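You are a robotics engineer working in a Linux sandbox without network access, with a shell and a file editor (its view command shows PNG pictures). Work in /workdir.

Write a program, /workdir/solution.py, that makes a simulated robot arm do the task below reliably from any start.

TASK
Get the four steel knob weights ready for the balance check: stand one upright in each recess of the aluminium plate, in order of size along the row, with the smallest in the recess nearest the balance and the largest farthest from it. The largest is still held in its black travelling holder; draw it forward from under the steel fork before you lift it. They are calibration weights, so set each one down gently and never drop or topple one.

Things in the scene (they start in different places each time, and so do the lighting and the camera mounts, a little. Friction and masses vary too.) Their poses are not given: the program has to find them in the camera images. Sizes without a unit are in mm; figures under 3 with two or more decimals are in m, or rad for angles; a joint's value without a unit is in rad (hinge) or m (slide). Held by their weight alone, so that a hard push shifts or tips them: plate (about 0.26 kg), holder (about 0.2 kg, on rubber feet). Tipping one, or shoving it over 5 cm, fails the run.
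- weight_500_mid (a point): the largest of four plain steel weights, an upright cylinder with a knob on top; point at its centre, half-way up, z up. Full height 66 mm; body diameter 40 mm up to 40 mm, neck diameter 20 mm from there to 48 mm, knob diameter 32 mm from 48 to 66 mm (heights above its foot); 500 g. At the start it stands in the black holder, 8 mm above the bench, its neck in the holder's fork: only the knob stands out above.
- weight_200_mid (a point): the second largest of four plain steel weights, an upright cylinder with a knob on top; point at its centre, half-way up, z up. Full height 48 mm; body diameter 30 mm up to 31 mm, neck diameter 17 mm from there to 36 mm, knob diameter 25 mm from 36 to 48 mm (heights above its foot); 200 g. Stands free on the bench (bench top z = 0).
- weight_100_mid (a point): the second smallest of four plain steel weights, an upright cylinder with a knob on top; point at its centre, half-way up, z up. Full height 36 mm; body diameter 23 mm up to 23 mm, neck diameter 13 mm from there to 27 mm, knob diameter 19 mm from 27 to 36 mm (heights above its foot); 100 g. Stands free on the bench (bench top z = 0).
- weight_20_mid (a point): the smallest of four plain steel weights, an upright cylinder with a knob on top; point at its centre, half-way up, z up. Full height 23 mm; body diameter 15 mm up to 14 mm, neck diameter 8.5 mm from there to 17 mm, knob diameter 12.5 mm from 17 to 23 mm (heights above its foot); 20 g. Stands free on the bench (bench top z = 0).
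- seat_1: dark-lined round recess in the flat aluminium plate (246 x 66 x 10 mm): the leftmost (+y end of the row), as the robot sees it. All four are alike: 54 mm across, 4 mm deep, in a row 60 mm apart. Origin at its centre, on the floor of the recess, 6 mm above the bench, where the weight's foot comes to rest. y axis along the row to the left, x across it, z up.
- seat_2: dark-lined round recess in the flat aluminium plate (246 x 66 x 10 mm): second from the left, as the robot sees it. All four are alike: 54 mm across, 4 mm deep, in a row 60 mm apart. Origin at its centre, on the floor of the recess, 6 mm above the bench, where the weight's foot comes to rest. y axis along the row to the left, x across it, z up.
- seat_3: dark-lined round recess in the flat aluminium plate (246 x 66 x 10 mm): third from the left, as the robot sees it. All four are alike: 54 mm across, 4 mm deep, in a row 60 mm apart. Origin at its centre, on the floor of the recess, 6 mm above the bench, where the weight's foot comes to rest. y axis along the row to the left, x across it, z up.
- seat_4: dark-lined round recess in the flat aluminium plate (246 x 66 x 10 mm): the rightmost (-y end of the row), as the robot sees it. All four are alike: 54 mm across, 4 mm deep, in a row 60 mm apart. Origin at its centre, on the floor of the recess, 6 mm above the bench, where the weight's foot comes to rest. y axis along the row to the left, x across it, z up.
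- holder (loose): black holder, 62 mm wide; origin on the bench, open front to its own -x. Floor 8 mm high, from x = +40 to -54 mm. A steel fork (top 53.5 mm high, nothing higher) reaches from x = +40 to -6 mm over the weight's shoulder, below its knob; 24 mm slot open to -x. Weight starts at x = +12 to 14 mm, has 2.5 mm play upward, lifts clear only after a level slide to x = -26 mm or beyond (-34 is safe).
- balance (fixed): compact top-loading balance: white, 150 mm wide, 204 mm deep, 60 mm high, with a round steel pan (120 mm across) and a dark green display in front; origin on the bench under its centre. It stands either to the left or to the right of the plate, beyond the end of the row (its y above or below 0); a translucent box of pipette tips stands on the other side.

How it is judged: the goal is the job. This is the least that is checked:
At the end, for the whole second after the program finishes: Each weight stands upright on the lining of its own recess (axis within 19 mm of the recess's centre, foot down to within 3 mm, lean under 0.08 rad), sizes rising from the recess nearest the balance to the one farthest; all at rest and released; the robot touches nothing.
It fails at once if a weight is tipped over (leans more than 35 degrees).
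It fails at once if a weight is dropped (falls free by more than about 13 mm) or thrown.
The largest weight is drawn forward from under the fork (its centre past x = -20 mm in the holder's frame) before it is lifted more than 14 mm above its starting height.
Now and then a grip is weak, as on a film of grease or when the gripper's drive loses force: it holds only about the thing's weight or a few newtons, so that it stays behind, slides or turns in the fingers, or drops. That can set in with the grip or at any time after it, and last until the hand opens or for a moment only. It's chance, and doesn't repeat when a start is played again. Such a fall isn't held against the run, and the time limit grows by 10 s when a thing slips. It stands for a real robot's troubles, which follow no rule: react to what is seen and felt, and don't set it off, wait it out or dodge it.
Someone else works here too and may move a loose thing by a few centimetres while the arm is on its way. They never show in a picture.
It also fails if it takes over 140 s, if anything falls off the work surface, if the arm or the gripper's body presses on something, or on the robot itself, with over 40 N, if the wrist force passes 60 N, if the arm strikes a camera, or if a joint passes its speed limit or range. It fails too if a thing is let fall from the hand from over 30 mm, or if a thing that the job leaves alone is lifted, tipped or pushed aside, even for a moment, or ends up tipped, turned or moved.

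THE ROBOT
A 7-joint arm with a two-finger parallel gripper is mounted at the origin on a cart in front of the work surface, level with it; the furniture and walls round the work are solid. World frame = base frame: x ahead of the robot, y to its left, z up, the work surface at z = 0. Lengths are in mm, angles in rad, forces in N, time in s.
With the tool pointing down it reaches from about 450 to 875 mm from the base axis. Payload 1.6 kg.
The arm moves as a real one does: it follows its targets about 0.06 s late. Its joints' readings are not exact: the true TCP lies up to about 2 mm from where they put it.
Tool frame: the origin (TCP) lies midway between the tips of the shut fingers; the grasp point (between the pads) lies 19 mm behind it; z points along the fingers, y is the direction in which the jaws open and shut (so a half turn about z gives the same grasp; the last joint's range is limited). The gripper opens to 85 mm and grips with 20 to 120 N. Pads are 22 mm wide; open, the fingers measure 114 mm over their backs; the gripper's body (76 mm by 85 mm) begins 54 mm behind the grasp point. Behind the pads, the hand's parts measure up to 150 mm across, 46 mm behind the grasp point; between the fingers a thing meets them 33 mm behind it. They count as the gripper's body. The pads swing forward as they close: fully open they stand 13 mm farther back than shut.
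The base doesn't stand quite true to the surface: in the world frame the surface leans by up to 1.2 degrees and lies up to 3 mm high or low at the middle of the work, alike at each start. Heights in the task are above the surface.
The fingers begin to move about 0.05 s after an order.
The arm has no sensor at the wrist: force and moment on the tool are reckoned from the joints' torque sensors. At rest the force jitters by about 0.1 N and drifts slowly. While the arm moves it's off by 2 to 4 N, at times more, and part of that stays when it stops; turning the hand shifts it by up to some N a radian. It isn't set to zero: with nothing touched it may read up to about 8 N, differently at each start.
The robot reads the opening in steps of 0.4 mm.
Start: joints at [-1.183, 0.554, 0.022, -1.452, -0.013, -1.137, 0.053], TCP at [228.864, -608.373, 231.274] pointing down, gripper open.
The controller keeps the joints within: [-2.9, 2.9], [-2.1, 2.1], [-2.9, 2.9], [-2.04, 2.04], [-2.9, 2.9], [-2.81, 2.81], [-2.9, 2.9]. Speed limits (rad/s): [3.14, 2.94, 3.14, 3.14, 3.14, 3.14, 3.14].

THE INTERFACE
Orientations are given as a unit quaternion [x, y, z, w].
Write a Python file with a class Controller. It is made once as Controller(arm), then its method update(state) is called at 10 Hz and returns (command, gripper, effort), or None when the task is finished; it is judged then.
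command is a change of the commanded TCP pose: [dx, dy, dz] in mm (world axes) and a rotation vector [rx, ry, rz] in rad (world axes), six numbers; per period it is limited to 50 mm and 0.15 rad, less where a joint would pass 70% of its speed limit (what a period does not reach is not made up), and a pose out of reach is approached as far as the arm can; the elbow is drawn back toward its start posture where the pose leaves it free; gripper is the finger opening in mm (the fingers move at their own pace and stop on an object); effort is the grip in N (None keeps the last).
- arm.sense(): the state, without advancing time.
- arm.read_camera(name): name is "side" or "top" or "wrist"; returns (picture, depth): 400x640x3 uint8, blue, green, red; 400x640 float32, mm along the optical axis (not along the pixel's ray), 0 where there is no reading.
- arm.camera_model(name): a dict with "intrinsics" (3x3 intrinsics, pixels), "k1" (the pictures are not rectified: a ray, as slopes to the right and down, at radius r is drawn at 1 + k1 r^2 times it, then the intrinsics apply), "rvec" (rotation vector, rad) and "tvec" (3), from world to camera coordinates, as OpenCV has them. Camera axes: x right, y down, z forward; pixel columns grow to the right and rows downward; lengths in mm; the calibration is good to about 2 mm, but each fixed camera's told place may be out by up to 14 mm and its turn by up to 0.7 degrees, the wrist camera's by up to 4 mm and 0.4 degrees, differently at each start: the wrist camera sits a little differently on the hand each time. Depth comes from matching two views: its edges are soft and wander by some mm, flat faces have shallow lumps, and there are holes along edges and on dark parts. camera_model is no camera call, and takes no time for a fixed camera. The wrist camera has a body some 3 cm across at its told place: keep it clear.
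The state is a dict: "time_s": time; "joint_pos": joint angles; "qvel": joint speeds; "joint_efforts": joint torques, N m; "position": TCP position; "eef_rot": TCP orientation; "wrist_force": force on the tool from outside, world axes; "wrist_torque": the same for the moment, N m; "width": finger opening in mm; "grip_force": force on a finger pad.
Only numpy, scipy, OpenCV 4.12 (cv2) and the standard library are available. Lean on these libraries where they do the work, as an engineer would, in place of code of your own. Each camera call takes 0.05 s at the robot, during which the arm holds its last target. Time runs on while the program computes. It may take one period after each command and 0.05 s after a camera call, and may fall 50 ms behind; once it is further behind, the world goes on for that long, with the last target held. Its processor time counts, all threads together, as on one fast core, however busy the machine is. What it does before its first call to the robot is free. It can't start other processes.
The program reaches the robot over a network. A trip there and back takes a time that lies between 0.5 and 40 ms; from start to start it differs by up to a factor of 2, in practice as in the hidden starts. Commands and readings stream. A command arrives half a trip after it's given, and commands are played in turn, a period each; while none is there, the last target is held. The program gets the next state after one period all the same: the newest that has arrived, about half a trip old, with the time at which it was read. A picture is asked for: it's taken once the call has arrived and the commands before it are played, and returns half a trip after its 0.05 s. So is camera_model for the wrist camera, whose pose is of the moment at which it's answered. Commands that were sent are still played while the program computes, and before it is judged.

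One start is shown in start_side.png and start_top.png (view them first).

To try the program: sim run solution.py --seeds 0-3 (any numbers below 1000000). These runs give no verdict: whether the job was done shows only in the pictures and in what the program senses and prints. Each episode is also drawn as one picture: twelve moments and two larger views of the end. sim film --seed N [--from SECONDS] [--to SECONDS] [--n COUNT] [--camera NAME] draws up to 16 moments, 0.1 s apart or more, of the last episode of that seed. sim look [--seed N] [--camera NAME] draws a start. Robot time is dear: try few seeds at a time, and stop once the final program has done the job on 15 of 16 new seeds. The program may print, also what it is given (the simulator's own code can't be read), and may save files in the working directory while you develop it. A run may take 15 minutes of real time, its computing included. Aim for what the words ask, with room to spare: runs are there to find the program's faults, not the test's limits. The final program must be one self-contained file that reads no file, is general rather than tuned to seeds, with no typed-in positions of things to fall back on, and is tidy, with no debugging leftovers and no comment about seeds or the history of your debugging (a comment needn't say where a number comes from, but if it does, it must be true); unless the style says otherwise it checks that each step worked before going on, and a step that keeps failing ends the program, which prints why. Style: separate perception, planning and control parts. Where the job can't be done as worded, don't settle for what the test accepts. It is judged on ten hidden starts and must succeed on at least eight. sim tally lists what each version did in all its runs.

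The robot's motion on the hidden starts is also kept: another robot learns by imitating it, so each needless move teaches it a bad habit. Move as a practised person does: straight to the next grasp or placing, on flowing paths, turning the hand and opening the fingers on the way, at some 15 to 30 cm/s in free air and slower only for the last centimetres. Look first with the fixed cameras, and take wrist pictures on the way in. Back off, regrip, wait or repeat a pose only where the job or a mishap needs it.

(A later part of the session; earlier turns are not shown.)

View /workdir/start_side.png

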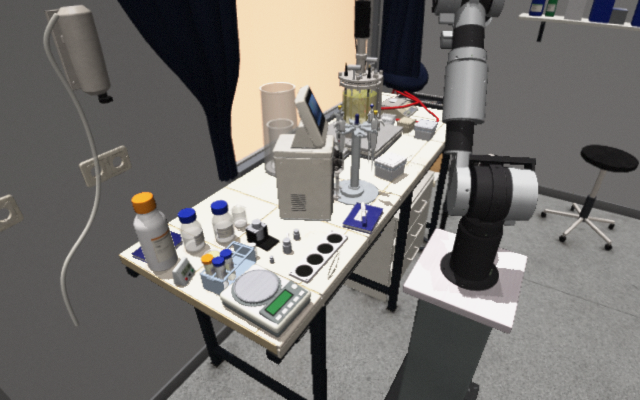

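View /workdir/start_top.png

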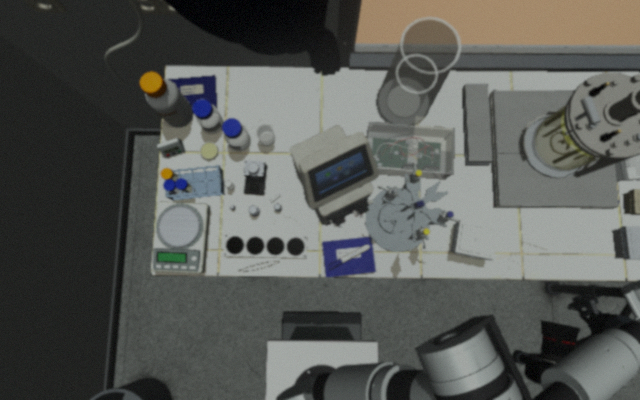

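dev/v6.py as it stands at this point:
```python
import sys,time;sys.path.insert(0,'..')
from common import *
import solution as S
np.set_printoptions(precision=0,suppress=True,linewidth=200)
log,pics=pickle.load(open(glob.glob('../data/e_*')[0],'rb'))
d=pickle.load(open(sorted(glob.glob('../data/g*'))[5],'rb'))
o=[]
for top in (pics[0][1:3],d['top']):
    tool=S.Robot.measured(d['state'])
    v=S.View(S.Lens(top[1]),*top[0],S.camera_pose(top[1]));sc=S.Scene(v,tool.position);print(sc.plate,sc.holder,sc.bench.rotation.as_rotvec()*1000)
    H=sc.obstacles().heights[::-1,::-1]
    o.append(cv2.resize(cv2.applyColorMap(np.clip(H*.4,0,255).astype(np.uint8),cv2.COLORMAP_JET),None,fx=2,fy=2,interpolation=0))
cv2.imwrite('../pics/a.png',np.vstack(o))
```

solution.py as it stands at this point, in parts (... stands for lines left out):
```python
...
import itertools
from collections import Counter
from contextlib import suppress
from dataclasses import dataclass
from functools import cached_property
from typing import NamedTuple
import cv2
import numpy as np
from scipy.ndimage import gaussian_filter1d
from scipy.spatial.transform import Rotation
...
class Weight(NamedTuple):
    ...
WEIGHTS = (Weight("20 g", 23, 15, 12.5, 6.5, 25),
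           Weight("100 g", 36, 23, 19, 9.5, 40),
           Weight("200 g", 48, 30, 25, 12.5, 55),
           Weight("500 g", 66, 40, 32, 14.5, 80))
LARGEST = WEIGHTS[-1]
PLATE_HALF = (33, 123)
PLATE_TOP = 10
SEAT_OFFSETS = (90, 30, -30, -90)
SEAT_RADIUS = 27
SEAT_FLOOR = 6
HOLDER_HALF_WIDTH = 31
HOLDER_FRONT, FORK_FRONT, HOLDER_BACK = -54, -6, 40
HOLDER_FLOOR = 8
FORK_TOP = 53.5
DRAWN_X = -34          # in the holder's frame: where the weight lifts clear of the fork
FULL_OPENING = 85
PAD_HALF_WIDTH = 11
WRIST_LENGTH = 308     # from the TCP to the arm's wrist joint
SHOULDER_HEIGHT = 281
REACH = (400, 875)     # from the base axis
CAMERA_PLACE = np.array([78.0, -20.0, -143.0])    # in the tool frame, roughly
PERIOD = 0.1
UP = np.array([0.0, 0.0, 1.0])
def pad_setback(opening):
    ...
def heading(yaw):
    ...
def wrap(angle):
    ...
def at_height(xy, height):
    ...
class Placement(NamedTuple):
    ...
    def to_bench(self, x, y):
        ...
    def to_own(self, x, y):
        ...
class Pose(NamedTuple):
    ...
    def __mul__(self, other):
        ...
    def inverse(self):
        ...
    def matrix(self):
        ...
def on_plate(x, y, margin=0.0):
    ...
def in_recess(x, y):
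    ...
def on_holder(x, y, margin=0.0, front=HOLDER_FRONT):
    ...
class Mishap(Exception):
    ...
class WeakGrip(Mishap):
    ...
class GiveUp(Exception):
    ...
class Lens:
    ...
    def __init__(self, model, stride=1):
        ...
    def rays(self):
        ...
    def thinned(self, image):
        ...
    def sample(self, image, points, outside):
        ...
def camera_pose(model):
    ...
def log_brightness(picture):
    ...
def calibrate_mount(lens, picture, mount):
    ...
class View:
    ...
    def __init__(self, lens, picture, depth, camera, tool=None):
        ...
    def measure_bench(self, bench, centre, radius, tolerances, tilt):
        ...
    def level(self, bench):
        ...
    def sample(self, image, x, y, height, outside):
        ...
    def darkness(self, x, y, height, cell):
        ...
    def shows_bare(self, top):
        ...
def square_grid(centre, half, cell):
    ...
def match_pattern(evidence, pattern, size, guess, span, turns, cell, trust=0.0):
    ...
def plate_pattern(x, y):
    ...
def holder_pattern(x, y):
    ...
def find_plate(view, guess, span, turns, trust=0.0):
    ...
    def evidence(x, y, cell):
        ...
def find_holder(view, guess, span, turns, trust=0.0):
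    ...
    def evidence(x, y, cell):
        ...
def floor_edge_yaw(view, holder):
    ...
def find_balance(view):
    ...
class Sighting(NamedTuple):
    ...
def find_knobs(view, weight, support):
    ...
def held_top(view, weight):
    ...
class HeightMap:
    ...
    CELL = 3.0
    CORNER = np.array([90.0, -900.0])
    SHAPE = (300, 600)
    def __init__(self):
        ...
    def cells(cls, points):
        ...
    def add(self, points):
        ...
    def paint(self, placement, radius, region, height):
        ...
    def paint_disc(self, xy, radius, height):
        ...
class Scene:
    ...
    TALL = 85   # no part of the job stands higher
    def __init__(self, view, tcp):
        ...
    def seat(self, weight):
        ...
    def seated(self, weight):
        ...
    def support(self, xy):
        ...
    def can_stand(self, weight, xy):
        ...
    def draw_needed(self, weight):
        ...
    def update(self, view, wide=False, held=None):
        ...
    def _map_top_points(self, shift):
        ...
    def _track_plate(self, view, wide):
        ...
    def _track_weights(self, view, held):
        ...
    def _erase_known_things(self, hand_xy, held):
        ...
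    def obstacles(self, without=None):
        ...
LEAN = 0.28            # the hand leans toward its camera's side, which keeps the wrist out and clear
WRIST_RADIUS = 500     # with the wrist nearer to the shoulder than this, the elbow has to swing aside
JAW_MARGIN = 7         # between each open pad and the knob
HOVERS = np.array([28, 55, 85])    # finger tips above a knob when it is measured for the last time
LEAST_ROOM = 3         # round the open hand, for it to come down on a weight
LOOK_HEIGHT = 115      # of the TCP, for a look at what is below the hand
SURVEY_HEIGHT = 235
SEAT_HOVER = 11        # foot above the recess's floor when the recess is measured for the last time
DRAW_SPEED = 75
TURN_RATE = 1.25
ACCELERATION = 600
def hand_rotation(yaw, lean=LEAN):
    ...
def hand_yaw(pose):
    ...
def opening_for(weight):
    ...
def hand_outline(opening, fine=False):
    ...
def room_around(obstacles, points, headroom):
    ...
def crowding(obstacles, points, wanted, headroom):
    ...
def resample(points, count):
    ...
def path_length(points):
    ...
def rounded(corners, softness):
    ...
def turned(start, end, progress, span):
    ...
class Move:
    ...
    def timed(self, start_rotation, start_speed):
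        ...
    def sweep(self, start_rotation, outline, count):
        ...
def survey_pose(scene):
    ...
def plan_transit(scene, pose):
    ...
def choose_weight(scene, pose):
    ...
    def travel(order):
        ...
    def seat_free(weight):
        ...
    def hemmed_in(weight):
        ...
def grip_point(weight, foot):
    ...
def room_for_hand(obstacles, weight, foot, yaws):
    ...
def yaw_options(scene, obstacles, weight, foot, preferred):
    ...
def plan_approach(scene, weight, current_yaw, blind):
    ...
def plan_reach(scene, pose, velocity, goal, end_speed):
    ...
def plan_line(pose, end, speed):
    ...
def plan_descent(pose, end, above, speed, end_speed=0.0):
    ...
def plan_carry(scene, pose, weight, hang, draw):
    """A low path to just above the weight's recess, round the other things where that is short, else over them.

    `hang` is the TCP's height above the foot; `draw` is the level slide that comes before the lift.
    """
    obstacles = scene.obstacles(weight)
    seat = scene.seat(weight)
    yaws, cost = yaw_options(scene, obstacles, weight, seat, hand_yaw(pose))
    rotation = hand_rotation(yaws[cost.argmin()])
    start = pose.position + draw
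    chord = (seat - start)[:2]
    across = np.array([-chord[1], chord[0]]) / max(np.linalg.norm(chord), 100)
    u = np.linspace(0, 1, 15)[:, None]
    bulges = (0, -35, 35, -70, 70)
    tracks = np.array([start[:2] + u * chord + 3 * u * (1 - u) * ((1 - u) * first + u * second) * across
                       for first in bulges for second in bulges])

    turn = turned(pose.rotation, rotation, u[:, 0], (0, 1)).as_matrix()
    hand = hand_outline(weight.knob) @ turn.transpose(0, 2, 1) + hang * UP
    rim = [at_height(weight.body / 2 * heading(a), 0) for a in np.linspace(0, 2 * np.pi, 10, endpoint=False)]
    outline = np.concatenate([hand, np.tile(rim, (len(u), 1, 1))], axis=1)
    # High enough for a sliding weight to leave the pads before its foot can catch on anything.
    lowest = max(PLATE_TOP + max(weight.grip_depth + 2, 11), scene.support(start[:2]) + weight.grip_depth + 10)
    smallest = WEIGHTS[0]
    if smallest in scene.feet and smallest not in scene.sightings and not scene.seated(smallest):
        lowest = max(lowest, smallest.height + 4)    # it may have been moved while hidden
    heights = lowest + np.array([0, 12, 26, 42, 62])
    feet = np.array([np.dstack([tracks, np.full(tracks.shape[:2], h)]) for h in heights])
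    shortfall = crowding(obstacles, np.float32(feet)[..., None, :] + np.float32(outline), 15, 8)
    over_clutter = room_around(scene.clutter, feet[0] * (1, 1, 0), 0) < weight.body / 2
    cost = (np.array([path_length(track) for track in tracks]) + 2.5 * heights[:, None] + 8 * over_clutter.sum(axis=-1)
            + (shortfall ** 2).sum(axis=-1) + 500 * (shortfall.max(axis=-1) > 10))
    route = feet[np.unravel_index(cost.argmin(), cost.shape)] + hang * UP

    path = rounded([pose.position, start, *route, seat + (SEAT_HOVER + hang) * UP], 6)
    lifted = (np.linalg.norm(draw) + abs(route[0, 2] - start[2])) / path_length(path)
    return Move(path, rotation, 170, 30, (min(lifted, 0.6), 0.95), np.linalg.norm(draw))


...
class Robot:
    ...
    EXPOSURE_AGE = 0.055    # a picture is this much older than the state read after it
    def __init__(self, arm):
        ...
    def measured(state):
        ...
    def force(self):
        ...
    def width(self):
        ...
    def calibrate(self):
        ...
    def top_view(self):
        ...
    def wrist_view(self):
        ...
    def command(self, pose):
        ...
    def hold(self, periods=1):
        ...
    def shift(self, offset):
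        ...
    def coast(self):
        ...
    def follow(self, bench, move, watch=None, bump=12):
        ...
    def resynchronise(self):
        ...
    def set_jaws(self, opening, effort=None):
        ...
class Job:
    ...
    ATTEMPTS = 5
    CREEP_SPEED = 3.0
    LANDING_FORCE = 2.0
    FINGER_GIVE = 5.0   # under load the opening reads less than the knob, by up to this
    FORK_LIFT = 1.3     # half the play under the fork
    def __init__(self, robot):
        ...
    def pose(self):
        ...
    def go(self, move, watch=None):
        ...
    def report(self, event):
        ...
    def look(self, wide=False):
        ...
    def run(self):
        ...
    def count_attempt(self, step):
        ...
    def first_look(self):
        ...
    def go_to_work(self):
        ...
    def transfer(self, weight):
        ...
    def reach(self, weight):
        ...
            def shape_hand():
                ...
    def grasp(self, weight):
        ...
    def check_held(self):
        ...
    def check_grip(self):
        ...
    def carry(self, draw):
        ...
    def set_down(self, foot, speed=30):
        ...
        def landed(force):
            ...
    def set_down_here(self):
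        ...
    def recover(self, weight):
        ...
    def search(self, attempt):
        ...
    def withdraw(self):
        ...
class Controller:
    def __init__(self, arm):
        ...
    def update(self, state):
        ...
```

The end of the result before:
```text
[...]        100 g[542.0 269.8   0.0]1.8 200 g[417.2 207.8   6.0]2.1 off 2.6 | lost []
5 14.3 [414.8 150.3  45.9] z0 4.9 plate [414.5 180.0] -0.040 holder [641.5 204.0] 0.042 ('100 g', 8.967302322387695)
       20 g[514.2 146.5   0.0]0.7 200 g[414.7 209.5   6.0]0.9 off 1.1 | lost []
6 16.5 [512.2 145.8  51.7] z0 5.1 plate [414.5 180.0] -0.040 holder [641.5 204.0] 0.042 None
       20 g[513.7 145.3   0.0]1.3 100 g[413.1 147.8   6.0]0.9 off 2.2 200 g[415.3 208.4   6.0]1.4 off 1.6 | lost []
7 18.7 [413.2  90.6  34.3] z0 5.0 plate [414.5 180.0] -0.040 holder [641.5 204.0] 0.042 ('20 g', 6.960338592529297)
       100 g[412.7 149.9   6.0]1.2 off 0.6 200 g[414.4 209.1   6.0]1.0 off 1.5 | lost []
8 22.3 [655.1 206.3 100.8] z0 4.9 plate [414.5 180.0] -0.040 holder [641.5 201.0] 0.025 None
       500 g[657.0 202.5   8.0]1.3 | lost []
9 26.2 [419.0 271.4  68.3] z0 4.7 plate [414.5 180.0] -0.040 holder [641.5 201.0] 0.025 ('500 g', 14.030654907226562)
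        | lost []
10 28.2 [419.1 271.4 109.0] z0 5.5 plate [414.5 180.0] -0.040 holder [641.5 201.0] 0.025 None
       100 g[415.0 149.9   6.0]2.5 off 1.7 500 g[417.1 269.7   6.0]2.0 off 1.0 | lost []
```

```bash
cd /workdir && python3 - <<'E'
s=open('solution.py').read()
old='''    smallest = WEIGHTS[0]
    if smallest in scene.feet and smallest not in scene.sightings and not scene.seated(smallest):
        lowest = max(lowest, smallest.height + 4)    # it may have been moved while hidden
    heights = lowest + np.array([0, 12, 26, 42, 62])
'''
new='''    # Above any weight that is lost, and above the smallest while it is hidden: it may have been moved.
    unsure = [w for w in WEIGHTS if w is not weight and not scene.seated(w)
              and w not in (scene.sightings if w is WEIGHTS[0] else scene.feet)]
    heights = max([lowest] + [w.height + 4 for w in unsure]) + np.array([0, 12, 26, 42, 62])
'''
assert old in s
open('solution.py','w').write(s.replace(old,new))
E
python3 -c "import solution" && md5sum solution.py && sim run solution.py --seeds 104-111 2>&1 | tee dev/final_b.txt
```

```text
1e597693b48548b719363503903f74dd  solution.py
seed 104: ran (26.8 s, 0.16 s of it while the program computed)
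  peaks (forces smoothed over 0.04 s; joint_speed as a share of its limit): {'wrist_N': 9.25, 'joint_speed': 0.41}
seed 105: ran (28.15 s, 0.12 s of it while the program computed)
  peaks (forces smoothed over 0.04 s; joint_speed as a share of its limit): {'wrist_N': 8.42, 'joint_speed': 0.36}; upsets: ['weight_20 was moved 29 mm at 4.4 s']
  printed:
    24.0 s: the plate has been moved
seed 106: ran (27.54 s, 0.09 s of it while the program computed)
  peaks (forces smoothed over 0.04 s; joint_speed as a share of its limit): {'wrist_N': 9.45, 'joint_speed': 0.21}
seed 107: ran (28.04 s, 0.1 s of it while the program computed)
  peaks (forces smoothed over 0.04 s; joint_speed as a share of its limit): {'wrist_N': 7.91, 'joint_speed': 0.33}
seed 108: ran (29.77 s, 0.06 s of it while the program computed)
  peaks (forces smoothed over 0.04 s; joint_speed as a share of its limit): {'wrist_N': 9.37, 'joint_speed': 0.21}; upsets: ['weight_20 was moved 27 mm at 3.8 s']
  printed:
    16.0 s: the grip on the 100 g weight has gone weak
seed 109: ran (27.26 s, 0.11 s of it while the program computed)
  peaks (forces smoothed over 0.04 s; joint_speed as a share of its limit): {'wrist_N': 9.04, 'joint_speed': 0.35}
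seed 110: ran (27.84 s, 0.09 s of it while the program computed)
  peaks (forces smoothed over 0.04 s; joint_speed as a share of its limit): {'wrist_N': 7.9, 'joint_speed': 0.3}
seed 111: ran (28.15 s, 0.09 s of it while the program computed)
  peaks (forces smoothed over 0.04 s; joint_speed as a share of its limit): {'wrist_N': 6.34, 'joint_speed': 0.35}
seed 104 drawn, picture: /workdir/pics/film_59_104.png
seed 105 drawn, picture: /workdir/pics/film_59_105.png
seed 106 drawn, picture: /workdir/pics/film_59_106.png
seed 107 drawn, picture: /workdir/pics/film_59_107.png
seed 108 drawn, picture: /workdir/pics/film_59_108.png
seed 109 drawn, picture: /workdir/pics/film_59_109.png
seed 110 drawn, picture: /workdir/pics/film_59_110.png
seed 111 drawn, picture: /workdir/pics/film_59_111.png
8 run
```

```bash
cd /workdir && sim film --seed 105 --from 22.6 --to 27.1 --n 16 --camera wrist
```

View /workdir/pics/film_59_105.png

```text
picture: /workdir/pics/part_3_105.png
```

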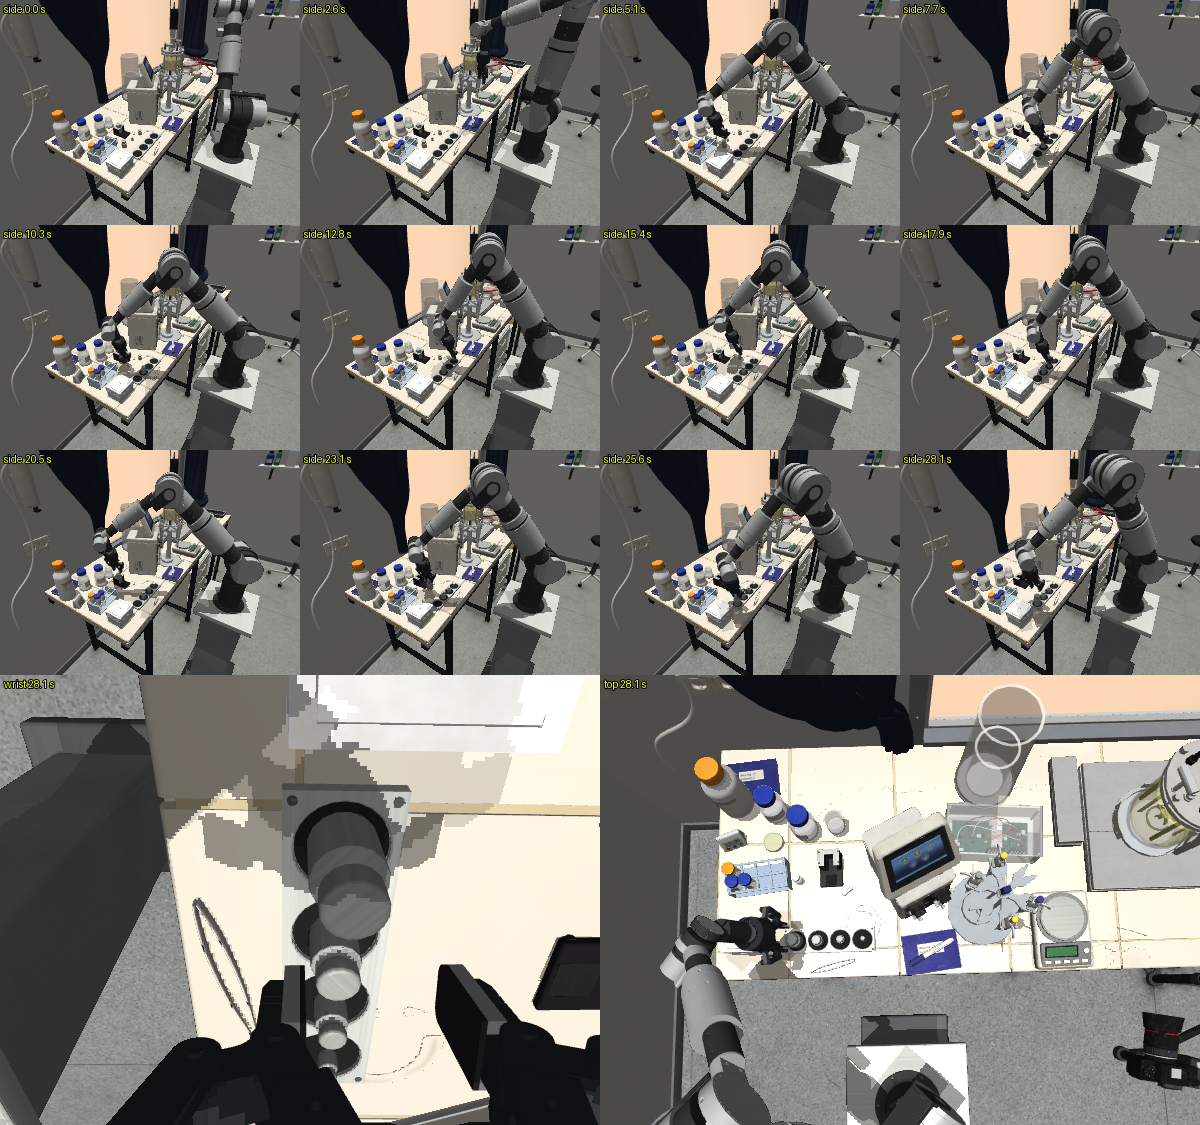

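View /workdir/pics/part_3_105.png

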